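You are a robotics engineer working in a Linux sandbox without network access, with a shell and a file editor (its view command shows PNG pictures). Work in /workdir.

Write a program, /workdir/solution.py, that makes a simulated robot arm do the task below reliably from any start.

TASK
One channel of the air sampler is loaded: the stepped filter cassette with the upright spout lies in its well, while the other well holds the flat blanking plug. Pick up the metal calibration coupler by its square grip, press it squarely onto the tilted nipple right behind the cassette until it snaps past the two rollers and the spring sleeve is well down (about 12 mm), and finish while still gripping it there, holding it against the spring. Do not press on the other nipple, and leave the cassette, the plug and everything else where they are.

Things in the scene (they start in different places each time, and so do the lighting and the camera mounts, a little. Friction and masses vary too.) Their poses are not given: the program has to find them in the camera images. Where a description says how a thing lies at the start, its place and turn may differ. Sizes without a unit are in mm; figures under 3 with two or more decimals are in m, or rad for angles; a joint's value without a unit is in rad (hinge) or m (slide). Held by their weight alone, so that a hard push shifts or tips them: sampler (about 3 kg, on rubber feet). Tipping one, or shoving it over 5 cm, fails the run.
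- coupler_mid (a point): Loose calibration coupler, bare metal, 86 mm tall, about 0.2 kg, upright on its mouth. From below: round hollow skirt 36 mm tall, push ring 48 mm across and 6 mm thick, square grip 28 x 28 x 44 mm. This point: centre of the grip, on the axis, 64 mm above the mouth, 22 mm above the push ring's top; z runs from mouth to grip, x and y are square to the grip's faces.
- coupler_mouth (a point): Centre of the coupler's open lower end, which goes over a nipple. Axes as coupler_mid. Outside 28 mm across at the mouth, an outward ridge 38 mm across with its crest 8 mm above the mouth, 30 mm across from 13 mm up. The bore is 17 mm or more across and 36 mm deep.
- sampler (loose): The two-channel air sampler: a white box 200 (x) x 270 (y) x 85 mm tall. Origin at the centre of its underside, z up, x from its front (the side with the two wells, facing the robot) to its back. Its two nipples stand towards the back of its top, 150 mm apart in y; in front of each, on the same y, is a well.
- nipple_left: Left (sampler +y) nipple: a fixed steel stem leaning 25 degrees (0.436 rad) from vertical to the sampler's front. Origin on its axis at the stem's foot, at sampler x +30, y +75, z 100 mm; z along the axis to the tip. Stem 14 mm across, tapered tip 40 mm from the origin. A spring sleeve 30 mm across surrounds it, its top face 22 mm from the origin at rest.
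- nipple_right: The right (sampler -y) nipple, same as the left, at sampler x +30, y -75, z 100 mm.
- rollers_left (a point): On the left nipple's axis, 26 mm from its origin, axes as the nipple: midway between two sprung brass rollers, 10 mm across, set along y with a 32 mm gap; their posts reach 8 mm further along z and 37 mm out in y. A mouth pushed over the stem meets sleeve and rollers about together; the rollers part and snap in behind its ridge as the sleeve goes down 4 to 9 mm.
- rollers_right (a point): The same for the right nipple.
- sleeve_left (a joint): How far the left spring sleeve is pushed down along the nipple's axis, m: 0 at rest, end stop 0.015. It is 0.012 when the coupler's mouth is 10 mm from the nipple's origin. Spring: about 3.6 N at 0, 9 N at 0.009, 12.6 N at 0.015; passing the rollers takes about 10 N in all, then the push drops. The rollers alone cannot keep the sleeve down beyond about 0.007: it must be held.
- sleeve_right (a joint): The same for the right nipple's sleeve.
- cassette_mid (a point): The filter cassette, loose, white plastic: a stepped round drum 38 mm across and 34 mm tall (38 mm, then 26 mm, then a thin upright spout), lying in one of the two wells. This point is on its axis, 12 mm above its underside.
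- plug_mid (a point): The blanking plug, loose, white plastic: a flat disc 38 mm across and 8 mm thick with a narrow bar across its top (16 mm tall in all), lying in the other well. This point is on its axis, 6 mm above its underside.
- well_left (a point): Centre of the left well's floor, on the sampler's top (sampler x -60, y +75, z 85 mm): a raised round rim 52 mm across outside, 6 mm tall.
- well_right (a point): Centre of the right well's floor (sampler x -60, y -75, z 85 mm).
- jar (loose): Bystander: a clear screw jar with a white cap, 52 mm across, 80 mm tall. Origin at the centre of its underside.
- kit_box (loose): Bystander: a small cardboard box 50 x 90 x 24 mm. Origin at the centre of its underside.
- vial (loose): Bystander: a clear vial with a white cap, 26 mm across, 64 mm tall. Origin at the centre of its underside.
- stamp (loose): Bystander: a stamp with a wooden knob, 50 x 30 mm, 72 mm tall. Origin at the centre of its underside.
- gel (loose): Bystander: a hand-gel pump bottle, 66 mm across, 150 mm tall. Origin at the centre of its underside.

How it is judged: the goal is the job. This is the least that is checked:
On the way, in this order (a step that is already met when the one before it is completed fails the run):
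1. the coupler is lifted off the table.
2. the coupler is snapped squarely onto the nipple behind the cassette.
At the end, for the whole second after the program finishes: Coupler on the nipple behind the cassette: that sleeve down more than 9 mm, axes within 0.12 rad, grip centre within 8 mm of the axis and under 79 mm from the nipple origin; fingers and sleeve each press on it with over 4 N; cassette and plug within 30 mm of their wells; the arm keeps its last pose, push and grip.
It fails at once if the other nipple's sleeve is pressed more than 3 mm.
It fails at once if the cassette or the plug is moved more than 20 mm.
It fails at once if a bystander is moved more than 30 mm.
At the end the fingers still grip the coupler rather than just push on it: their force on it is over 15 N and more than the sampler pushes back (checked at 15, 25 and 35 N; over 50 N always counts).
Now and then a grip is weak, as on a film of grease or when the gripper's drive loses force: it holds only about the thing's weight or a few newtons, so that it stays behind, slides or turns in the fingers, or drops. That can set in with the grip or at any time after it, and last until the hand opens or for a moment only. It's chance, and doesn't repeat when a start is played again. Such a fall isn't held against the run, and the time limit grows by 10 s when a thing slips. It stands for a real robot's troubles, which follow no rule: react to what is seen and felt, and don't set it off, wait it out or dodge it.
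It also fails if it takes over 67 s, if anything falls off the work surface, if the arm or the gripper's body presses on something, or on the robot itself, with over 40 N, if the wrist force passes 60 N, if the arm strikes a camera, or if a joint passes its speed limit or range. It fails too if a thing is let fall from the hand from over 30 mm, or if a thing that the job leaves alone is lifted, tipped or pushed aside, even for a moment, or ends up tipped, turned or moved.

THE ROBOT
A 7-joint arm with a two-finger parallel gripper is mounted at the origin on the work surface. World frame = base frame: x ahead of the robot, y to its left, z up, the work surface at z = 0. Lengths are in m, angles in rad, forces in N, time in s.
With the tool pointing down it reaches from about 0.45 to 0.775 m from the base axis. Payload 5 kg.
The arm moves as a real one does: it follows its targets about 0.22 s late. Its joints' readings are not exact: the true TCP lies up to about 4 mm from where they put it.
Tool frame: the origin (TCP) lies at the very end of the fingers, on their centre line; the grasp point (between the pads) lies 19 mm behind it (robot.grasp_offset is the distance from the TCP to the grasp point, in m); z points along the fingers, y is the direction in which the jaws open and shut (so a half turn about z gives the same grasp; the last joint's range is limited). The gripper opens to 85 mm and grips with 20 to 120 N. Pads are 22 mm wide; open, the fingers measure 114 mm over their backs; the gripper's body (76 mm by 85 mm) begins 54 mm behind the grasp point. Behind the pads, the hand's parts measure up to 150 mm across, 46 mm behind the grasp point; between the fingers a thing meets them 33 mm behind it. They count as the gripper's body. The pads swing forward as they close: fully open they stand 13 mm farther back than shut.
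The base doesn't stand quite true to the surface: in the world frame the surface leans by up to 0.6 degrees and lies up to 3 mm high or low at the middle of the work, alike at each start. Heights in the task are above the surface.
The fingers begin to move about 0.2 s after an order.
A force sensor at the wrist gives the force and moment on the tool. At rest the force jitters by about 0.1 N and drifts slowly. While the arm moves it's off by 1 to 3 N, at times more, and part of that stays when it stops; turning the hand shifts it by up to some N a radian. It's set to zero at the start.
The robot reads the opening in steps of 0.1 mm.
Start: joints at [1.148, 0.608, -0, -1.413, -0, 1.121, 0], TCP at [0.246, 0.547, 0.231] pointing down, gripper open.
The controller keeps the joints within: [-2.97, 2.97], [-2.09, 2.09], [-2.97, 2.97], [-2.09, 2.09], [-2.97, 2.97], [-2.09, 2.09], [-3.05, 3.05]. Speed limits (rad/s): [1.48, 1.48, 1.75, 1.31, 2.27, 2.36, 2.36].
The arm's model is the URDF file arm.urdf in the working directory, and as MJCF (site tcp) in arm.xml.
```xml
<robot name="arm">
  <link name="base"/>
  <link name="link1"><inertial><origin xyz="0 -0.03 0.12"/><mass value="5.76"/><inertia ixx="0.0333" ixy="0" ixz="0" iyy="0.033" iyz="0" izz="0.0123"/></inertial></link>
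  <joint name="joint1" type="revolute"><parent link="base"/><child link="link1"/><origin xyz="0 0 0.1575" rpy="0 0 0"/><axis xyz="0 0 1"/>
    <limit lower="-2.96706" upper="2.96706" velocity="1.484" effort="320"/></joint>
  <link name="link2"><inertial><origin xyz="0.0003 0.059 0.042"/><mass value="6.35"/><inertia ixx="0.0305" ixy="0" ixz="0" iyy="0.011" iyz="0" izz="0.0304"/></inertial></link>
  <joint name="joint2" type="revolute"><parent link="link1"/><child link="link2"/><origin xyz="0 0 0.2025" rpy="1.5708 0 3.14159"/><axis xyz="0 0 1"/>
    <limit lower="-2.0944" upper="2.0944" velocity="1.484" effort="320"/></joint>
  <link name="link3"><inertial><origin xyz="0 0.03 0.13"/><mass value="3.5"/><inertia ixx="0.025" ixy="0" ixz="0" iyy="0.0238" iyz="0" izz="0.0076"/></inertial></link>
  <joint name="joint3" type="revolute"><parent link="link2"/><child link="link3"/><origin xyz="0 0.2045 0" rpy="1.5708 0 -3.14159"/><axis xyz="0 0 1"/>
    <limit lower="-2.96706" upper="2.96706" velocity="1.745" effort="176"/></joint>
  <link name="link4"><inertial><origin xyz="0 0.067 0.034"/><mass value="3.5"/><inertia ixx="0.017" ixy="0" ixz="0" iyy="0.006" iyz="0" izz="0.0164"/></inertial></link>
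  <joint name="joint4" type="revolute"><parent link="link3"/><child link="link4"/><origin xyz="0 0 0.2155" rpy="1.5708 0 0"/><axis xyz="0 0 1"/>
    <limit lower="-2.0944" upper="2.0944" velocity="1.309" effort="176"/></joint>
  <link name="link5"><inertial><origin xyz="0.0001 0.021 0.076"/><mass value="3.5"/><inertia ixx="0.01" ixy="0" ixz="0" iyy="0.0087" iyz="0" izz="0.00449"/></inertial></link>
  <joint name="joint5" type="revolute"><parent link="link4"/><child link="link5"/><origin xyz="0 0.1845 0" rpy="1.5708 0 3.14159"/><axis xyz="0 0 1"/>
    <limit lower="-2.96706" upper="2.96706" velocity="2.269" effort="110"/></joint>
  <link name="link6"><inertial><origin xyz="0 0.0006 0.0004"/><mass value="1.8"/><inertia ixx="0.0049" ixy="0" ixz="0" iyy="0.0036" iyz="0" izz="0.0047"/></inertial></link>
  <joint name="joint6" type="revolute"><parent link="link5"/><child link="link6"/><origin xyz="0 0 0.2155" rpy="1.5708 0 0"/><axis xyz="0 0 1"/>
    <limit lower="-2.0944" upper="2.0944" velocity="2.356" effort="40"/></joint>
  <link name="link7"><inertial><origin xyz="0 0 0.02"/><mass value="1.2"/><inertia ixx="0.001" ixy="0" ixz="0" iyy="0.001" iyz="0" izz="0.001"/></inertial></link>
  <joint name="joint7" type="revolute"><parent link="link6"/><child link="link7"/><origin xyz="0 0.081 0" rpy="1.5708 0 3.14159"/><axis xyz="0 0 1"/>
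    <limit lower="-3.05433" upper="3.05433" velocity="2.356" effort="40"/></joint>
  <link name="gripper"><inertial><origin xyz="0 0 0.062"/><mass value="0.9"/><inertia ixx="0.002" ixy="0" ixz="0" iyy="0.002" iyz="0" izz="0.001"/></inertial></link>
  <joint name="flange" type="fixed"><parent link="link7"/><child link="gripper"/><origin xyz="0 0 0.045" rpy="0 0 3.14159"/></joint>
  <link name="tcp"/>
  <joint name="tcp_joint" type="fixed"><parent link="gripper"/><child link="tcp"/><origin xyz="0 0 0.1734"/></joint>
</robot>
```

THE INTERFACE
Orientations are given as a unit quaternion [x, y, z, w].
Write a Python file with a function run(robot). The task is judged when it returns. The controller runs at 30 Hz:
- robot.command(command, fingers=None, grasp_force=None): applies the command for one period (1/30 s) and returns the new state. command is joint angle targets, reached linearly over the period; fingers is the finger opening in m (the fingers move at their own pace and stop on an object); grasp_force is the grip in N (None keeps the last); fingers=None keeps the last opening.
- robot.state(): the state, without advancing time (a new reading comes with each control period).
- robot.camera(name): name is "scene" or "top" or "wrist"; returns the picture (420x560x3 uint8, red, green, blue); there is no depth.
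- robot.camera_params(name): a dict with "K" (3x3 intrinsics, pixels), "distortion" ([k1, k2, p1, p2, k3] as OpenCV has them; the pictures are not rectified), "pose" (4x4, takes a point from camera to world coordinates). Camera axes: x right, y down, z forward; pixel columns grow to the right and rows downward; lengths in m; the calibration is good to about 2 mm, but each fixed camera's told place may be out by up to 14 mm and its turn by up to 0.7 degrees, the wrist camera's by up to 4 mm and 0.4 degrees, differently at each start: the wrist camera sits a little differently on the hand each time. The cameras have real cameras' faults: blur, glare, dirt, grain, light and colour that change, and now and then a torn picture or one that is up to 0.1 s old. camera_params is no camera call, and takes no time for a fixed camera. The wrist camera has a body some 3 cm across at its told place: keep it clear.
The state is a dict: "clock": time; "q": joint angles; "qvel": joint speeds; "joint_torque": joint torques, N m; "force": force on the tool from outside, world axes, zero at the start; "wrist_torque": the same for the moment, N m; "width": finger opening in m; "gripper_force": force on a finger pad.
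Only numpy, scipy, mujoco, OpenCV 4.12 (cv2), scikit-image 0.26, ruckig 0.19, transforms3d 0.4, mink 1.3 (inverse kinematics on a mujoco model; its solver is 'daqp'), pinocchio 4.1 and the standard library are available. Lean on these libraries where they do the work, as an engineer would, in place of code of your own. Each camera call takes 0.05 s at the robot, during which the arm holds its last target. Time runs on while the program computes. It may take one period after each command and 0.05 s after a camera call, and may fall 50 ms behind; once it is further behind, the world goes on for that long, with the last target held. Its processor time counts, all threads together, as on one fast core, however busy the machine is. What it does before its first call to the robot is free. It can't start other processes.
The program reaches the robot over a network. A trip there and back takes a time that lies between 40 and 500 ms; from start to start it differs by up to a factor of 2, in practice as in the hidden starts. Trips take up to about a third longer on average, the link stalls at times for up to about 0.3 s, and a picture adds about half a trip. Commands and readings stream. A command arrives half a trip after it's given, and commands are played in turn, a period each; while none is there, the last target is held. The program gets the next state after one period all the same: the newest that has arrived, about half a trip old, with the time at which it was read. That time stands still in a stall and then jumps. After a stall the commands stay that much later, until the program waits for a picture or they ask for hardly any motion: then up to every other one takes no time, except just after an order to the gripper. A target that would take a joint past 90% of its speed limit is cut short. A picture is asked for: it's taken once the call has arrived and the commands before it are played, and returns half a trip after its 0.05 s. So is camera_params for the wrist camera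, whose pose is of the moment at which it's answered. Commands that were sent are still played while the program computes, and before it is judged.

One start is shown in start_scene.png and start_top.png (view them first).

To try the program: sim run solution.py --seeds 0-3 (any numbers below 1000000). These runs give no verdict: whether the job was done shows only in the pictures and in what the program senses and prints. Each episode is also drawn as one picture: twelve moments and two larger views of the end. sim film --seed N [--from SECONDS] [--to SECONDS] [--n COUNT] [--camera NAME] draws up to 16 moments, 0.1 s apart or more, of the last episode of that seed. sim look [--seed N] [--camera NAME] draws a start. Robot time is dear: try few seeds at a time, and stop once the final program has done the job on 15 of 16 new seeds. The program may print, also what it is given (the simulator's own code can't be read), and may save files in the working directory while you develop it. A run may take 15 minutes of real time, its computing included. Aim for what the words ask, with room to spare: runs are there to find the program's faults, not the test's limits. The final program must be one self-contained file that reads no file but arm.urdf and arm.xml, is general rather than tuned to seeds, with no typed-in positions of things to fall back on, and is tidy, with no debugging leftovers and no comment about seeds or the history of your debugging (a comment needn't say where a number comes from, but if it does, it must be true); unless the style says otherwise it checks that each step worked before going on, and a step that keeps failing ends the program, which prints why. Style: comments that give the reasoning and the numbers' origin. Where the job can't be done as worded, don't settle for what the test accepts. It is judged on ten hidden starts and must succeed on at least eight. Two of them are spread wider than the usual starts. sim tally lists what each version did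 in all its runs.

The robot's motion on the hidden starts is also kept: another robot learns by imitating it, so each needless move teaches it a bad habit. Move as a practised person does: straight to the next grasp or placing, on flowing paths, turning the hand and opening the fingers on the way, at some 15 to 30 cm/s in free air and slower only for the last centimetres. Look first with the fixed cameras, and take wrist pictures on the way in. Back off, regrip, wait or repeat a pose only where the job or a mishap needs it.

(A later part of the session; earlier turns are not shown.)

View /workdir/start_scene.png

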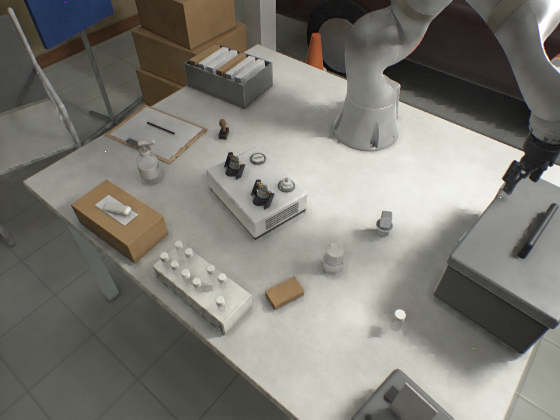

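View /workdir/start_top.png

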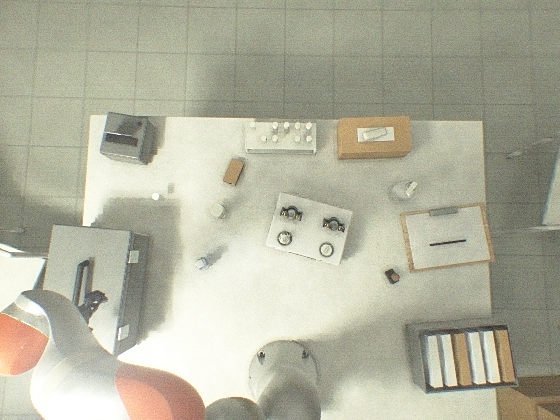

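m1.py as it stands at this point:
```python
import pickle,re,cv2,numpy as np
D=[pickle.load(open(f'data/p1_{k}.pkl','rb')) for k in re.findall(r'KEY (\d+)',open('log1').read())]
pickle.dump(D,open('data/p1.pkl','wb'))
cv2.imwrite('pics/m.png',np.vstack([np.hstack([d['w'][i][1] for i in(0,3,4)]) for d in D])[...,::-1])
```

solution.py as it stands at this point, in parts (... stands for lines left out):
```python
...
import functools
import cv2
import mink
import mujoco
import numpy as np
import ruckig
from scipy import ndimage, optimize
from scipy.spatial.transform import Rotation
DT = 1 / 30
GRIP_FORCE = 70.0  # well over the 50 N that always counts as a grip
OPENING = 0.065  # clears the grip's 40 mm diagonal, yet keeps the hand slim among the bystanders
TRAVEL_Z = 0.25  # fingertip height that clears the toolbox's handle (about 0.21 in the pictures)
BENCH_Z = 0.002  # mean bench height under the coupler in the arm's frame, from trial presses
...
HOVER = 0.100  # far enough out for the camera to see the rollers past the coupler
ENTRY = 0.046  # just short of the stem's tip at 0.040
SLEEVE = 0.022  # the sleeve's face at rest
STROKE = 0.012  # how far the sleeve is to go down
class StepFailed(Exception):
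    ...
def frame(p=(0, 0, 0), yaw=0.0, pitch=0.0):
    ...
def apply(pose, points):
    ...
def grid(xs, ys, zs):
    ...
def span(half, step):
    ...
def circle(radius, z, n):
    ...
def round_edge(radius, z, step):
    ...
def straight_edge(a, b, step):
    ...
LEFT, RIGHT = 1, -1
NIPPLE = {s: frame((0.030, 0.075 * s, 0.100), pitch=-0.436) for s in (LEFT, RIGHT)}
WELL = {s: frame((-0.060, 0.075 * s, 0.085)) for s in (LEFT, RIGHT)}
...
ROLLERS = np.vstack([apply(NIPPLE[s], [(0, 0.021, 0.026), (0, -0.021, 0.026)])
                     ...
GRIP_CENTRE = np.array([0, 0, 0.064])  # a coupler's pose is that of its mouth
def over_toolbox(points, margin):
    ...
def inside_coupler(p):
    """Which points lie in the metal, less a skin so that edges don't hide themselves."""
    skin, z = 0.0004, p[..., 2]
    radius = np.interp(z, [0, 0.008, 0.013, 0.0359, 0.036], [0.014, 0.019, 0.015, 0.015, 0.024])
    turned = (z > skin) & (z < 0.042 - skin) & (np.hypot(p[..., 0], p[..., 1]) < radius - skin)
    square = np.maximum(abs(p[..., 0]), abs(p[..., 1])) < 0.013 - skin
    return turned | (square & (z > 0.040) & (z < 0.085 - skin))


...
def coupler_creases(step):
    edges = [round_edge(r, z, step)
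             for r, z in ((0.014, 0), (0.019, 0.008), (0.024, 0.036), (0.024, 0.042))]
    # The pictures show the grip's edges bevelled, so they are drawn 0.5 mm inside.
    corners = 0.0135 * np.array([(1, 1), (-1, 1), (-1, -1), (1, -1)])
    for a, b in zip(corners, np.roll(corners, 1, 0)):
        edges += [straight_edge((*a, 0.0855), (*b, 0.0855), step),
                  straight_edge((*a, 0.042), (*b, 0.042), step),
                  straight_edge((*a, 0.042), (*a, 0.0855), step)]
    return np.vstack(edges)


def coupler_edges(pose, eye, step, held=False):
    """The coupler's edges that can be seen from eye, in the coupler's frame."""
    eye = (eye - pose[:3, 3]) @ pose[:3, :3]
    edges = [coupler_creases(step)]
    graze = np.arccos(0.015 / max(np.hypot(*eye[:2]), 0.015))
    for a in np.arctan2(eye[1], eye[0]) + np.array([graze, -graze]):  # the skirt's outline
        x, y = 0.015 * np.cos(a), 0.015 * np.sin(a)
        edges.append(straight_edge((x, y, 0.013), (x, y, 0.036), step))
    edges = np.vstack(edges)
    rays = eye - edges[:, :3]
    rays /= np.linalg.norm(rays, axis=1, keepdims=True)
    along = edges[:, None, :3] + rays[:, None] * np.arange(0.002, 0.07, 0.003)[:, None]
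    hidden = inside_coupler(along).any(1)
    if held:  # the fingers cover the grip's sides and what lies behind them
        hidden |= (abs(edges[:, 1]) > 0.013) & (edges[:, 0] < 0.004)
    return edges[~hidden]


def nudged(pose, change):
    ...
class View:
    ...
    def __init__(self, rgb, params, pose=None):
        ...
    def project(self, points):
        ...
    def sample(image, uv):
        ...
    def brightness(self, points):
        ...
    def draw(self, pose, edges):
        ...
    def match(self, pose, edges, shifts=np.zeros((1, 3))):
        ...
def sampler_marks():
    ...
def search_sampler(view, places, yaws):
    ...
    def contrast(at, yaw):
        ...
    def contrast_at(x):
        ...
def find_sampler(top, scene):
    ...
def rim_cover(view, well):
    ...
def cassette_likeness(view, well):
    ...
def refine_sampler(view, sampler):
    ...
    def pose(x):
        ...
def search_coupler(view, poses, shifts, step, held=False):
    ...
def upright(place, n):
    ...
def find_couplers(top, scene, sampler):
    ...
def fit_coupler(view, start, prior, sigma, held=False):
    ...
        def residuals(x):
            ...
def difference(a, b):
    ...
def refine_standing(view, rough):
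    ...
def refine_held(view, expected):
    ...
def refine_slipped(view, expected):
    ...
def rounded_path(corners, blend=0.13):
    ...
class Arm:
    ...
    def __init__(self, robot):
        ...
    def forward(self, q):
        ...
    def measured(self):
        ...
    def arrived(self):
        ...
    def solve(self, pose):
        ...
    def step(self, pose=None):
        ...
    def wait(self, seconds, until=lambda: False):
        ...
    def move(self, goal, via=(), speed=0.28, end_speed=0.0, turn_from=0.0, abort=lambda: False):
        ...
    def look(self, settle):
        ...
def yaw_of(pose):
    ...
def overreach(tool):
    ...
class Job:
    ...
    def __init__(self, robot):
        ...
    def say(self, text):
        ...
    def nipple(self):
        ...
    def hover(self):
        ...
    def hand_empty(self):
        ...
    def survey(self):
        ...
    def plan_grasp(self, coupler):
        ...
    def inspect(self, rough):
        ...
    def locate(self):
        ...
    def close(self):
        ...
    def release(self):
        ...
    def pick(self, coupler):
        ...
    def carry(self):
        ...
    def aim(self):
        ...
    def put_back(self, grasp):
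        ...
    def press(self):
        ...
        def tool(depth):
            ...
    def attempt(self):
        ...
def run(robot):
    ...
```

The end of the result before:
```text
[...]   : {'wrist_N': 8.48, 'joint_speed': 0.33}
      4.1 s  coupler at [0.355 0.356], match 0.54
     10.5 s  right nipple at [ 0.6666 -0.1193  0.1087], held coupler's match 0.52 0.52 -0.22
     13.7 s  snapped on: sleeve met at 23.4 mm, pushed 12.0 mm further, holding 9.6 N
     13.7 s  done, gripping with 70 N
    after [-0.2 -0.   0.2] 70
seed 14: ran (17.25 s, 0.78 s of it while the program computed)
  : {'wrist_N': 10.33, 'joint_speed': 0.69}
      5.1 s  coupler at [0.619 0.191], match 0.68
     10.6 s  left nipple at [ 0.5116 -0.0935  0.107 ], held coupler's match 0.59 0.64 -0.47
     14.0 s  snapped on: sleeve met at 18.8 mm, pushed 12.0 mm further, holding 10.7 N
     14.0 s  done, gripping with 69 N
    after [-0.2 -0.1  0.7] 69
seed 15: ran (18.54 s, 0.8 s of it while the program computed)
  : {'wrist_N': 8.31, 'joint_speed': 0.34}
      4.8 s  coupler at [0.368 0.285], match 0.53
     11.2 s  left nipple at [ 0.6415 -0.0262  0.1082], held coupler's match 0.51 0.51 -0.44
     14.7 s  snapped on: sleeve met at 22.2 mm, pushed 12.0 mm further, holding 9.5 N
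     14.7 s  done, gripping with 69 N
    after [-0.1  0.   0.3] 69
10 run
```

```bash
cd /workdir; grep drawn last.log | head -3; cp $(grep "seed 7 drawn" last.log | awk '{print $NF}') pics/v.png
cat > t7.py <<'E'
from solution import *;import pickle,sys
np.set_printoptions(precision=2,suppress=True,linewidth=200)
cfg=mink.Configuration(mujoco.MjModel.from_xml_path('arm.xml'))
def fk(q):cfg.update(q);return cfg.get_transform_frame_to_world('tcp','site').as_matrix()
def load(s):return pickle.load(open(f'data/s{s}.pkl','rb'))
if __name__=='__main__':
  T=[]
  for s in sys.argv[1:]:
    d=load(s);N=d['S']@NIPPLE[d['side']];i0=[p for p in d['pics'][:-1] if p[0]=='wrist'][-1][3]+3;L=d['log'][i0:]
    z=np.array([(np.linalg.inv(N)@fk(l['q'])@np.linalg.inv(d['grasp']))[2,3] for l in L]);zc=np.array([(np.linalg.inv(N)@fk(l['cmd'])@np.linalg.inv(d['grasp']))[2,3] for l in L]);F=np.array([(l['force']-L[0]['force'])@N[:3,:3] for l in L])
    im=np.full((260,420,3),255,np.uint8)
    for f in(-5,0,5,10):cv2.line(im,(0,180-12*f),(420,180-12*f),(200,200,200))
    for x in range(0,420,50):cv2.line(im,(x,0),(x,260),(230,230,230))
    for k,c in enumerate([(0,0,255),(0,160,0),(0,0,0)]):cv2.polylines(im,[np.c_[(.045-z)*1e4,180-12*F[:,k]].astype(np.int32)],0,c)
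    cv2.polylines(im,[np.c_[np.arange(len(z))*2,260-zc*2500].astype(np.int32)],0,(255,0,0))
    cv2.putText(im,s,(30,20),0,.7,(0,0,0));w=d['pics'][-1][1][110:370,100:520,::-1];T.append(np.hstack([im,(w*(255/w.max())).astype(np.uint8)]))
  if len(T)%2:T.append(T[0]*0)
  cv2.imwrite('pics/m.png',np.vstack([np.hstack(T[i:i+2]) for i in range(0,len(T),2)]))
E
python t7.py 6 7 8 9 10 11 12 13 14 15
```

View /workdir/pics/m.png

View /workdir/pics/v.png

```text
seed 6 drawn, picture: /workdir/pics/film_32_6.png
seed 7 drawn, picture: /workdir/pics/film_32_7.png
seed 8 drawn, picture: /workdir/pics/film_32_8.png
```

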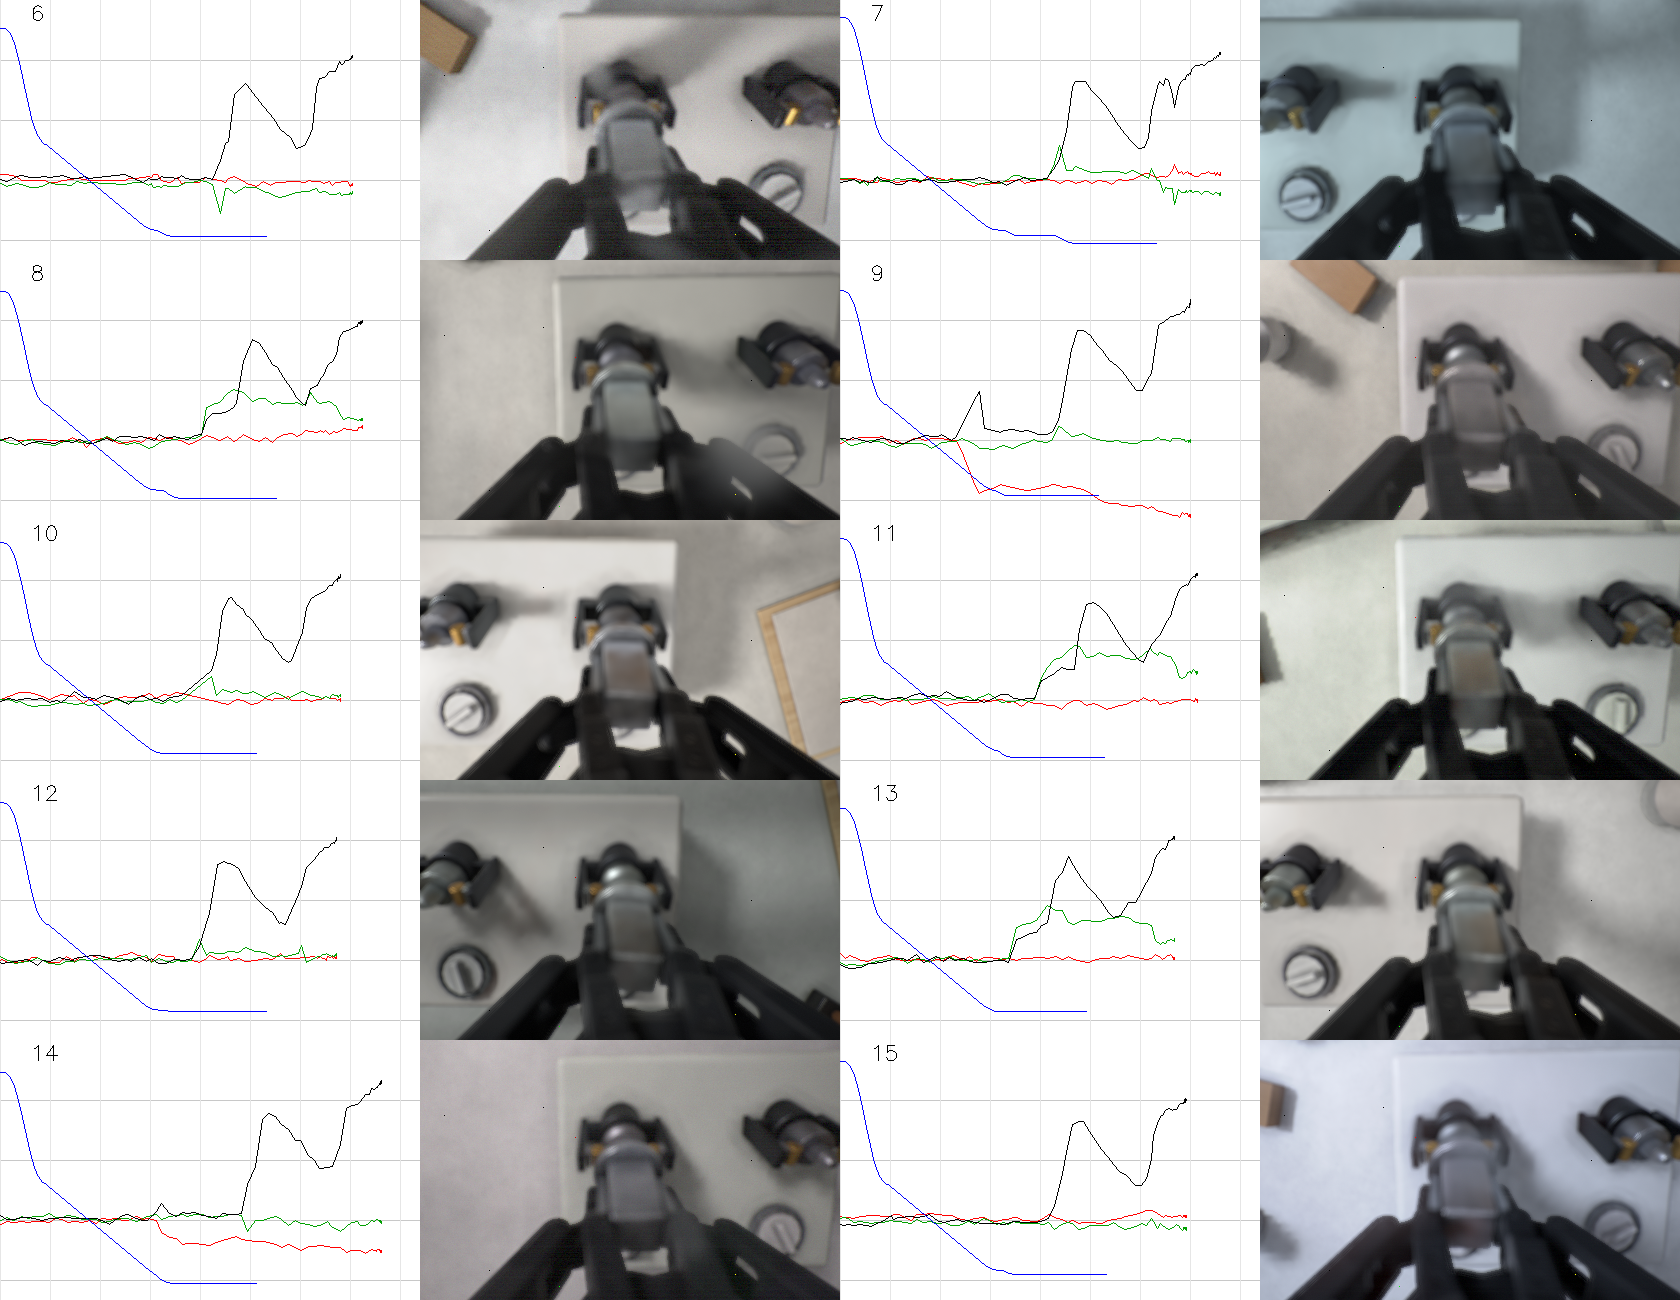

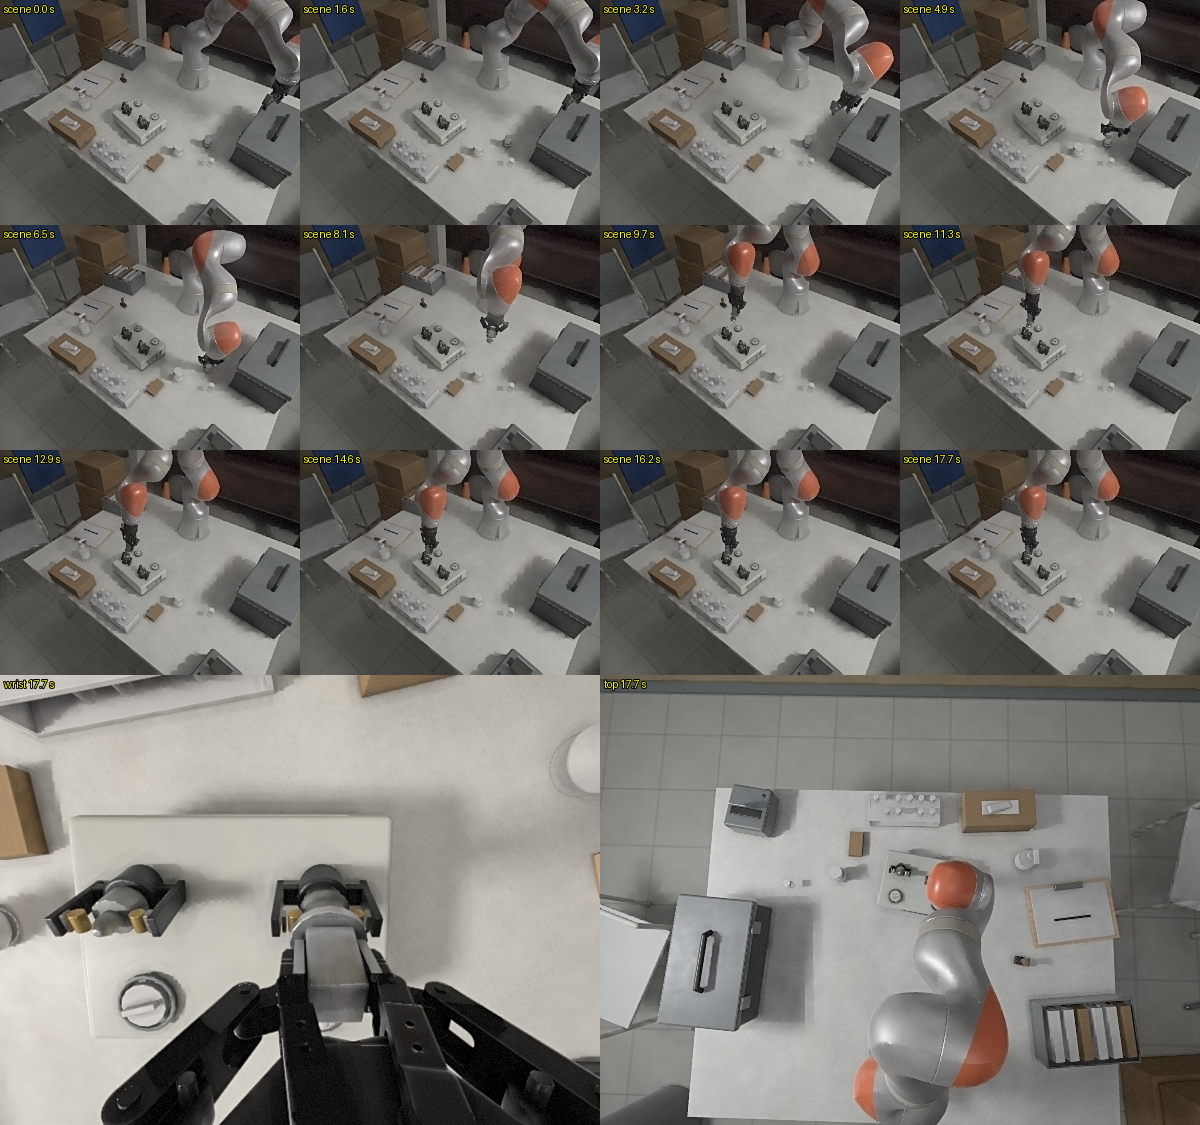

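```bash
cd /workdir; cat > t8.py <<'E'
from t7 import *
T=[];A=[]
def ov(v,im,P,held,x,y,w,h,f):
    c=im[y:y+h,x:x+w].astype(np.float32);c=(np.clip(c/np.percentile(c,99.5),0,1)**.8*255).astype(np.uint8)
    c=cv2.resize(c,None,fx=f,fy=f,interpolation=cv2.INTER_CUBIC)
    for u in v.draw(P,coupler_edges(P,v.eye,.002,held))[0]:cv2.circle(c,tuple(((u-[x,y]+.5)*f).astype(int)),1,(255,0,0),-1)
    return c
def aimview(d):
    p=[p for p in d['pics'][:-1] if p[0]=='wrist'][-1];M=fk(p[2]);v=View(p[1],d['par']['wrist'],M@d['mount'])
    G=fk([l for l in d['log'][:p[3]] if l['f']==0][-1]['cmd']);E=M@np.linalg.inv(G)@d['stood']@frame((0,0,d['S'][2,3]-.006))
    return v,p[1],E,M
if __name__=='__main__':
  for s in sys.argv[1:]:
    d=load(s);v,im,E,M=aimview(d);m,H=refine_held(v,E);m2,L=refine_slipped(v,E)
    print(s,round(m,2),difference(E,H)*1e3,'vs run',(d['grasp']@np.linalg.inv(M)@H)[:3,3]*1e3,round(m2,2),difference(E,L)*1e3)
    T.append(ov(v,im,H,True,250,185,110,145,3))
  while len(T)%5:T.append(T[0]*0)
  cv2.imwrite('pics/m.png',np.vstack([np.hstack(T[i:i+5]) for i in range(0,len(T),5)])[...,::-1])
E
python t8.py 6 7 8 9 10 11 12 13 14 15
```

View /workdir/pics/m.png

```text
6 0.51 [ 1.84 -0.3  -0.1   0.59  1.15 -8.57] vs run [-0.  0. -0.] 0.56 [-4. -2. -6. -0.  0. -0.]
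7 0.66 [-1.58  1.87 -0.02  0.1  -0.35  6.33] vs run [-0. -0. -0.] 0.64 [-2.  2. -0. -0.  0.  0.]
8 0.56 [-0.08  3.45 -0.05  0.21  0.48  6.17] vs run [-0. -0. -0.] 0.63 [-2.  2.  0. -0.  0. -0.]
9 0.39 [-1.04 -0.82  0.07  0.57 -1.26  0.97] vs run [ 0. -0.  0.] 0.48 [-2. -0. -6.  0.  0. -0.]
10 0.65 [-3.12  3.77 -0.01  1.06  0.08 -4.31] vs run [0. 0. 0.] 0.6 [-8.  2. -6. -0. -0. -0.]
11 0.5 [0.13 0.91 0.01 0.1  0.22 5.53] vs run [-0. -0.  0.] 0.51 [-8. -2. -6. -0.  0.  0.]
12 0.53 [-0.59  1.   -0.01  1.09 -0.52 -8.51] vs run [-0. -0. -0.] 0.53 [ 0.  1.  0. -0. -0.  0.]
13 0.52 [-0.95 -0.37 -0.01 -0.   -0.78  7.19] vs run [-0. -0.  0.] 0.52 [-4. -1. -6. -0.  0. -0.]
14 0.59 [-0.08 -0.13 -0.05 -0.04  0.18 11.8 ] vs run [-0.  0. -0.] 0.64 [-1.  0. -0. -0. -0.  0.]
15 0.51 [ 1.73  4.02 -0.03  0.06 -0.69 15.25] vs run [-0.  0. -0.] 0.51 [ 2.  4. -0. -0.  0.  0.]
```

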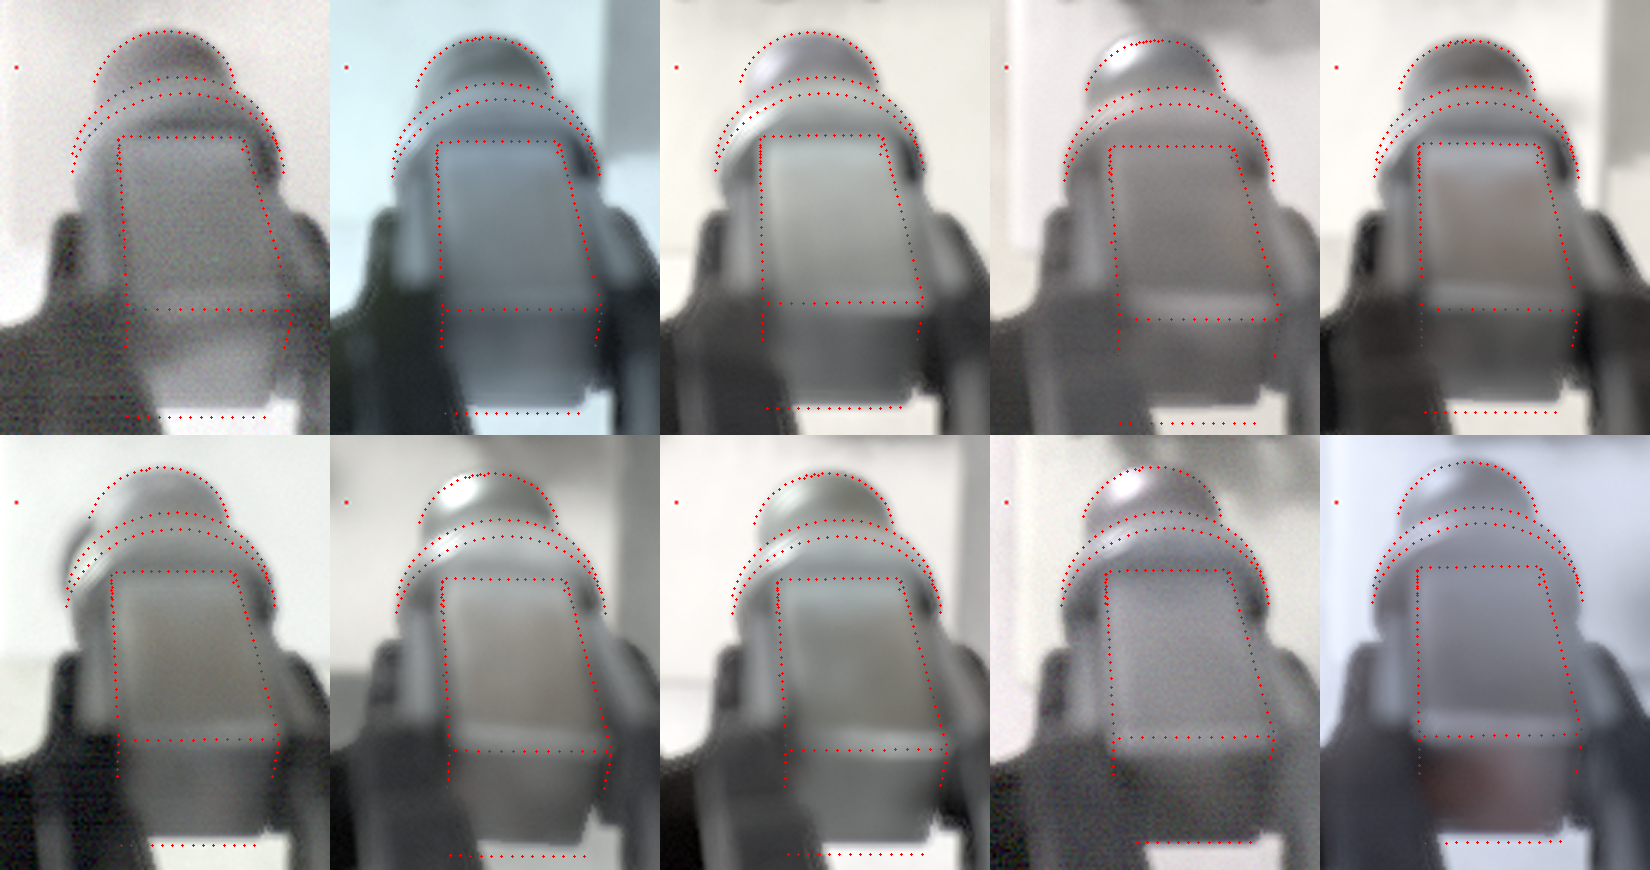

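```bash
cd /workdir; python - <<'E'
s=open('solution.py').read()
s=s.replace('''    # The pictures show the grip's edges bevelled, so they are drawn 0.5 mm inside.
''','''    # The pictures show the grip's edges bevelled: they appear 0.5 mm inside, 1.5 mm at the top.
''').replace("straight_edge((*a, 0.0855), (*b, 0.0855), step)","straight_edge((*a * 12.5 / 13.5, 0.0845), (*b * 12.5 / 13.5, 0.0845), step)").replace("(*a, 0.042), (*a, 0.0855)","(*a, 0.042), (*a, 0.083)")
s=s.replace("< 0.013 - skin","< 0.0125 - skin").replace("z < 0.085 - skin","z < 0.0845 - skin")
s=s.replace('''    if held:  # the fingers cover the grip's sides and what lies behind them
        hidden |= (abs(edges[:, 1]) > 0.013) & (edges[:, 0] < 0.004)
''','''    if held:
        # Only what stands out against the white sampler: the ridge, the ring on either side
        # of it, and the far top edge where it shows between the fingers' links.
        x, y, z = edges[:, :3].T
        hidden |= ~((z == 0.008) | ((z == 0.036) & (abs(y) > 0.015) & (x > 0))
                    | ((z > 0.084) & (x < -0.012) & (y < 0.002)))
''')
open('solution.py','w').write(s)
E
cat > t9.py <<'E'
from t8 import *
touch=dict(zip(range(6,16),[21.6,21.8,20.7,21.8,22.7,21.1,23.2,23.4,18.8,22.2]))
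for s in touch:
    d=load(s);v,im,E,M=aimview(d);m,H=refine_held(v,E);o=[]
    for sg in(.0015,.01):
        m,H2=fit_coupler(v,H,E,(.004,.004,sg,.004,.004,.03),True);o.append((d['grasp']@np.linalg.inv(M)@H2)[:3,3]*1e3)
    m2,L=refine_slipped(v,E)
    print(s,round(22-touch[s],1),*o,round(m,2),round(m2,2),difference(E,L)*1e3)
E
python t9.py
```

```text
6 0.4 [-0.53  0.19 -0.34] [-0.8   0.08 -0.66] 0.8 0.81 [ 3. -1.  0. -0.  0. -0.]
7 0.2 [ 0.11 -0.01  0.43] [0.22 0.05 0.61] 0.83 0.84 [-1.  2. -0. -0.  0.  0.]
8 1.3 [-0.38 -0.43  0.54] [-0.15 -0.32  0.78] 0.7 0.82 [-15.   1. -24.  -0. 440.  -0.]
9 0.2 [ 0.68  0.15 -1.1 ] [-0.18 -0.16 -1.86] 0.66 0.76 [-13.   0. -24.   0. 440.   0.]
10 -0.7 [-0.55 -0.1  -0.72] [-0.96 -0.24 -1.17] 0.84 0.83 [-16.   2. -24.  -0. 440.  -0.]
11 0.9 [-0.14 -0.04 -0.08] [-0.22 -0.1  -0.16] 0.65 0.74 [ -5.  -4. -18.   0. 440.   0.]
12 -1.2 [-0.39 -0.23 -0.81] [-1.01 -0.38 -1.39] 0.63 0.74 [-11.   3. -24.   0. 440.   0.]
13 -1.4 [-0.18 -0.24 -0.58] [-0.99 -0.67 -1.24] 0.79 0.82 [-0. -1.  0. -0.  0. -0.]
14 3.2 [-0.76 -0.47  0.87] [-0.26 -0.36  1.29] 0.71 0.82 [-15.  -2. -24.  -0. 440.   0.]
15 -0.2 [-0.39 -0.29 -0.28] [-0.54 -0.31 -0.41] 0.74 0.8 [ 3.  4. -0. -0.  0.  0.]
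```

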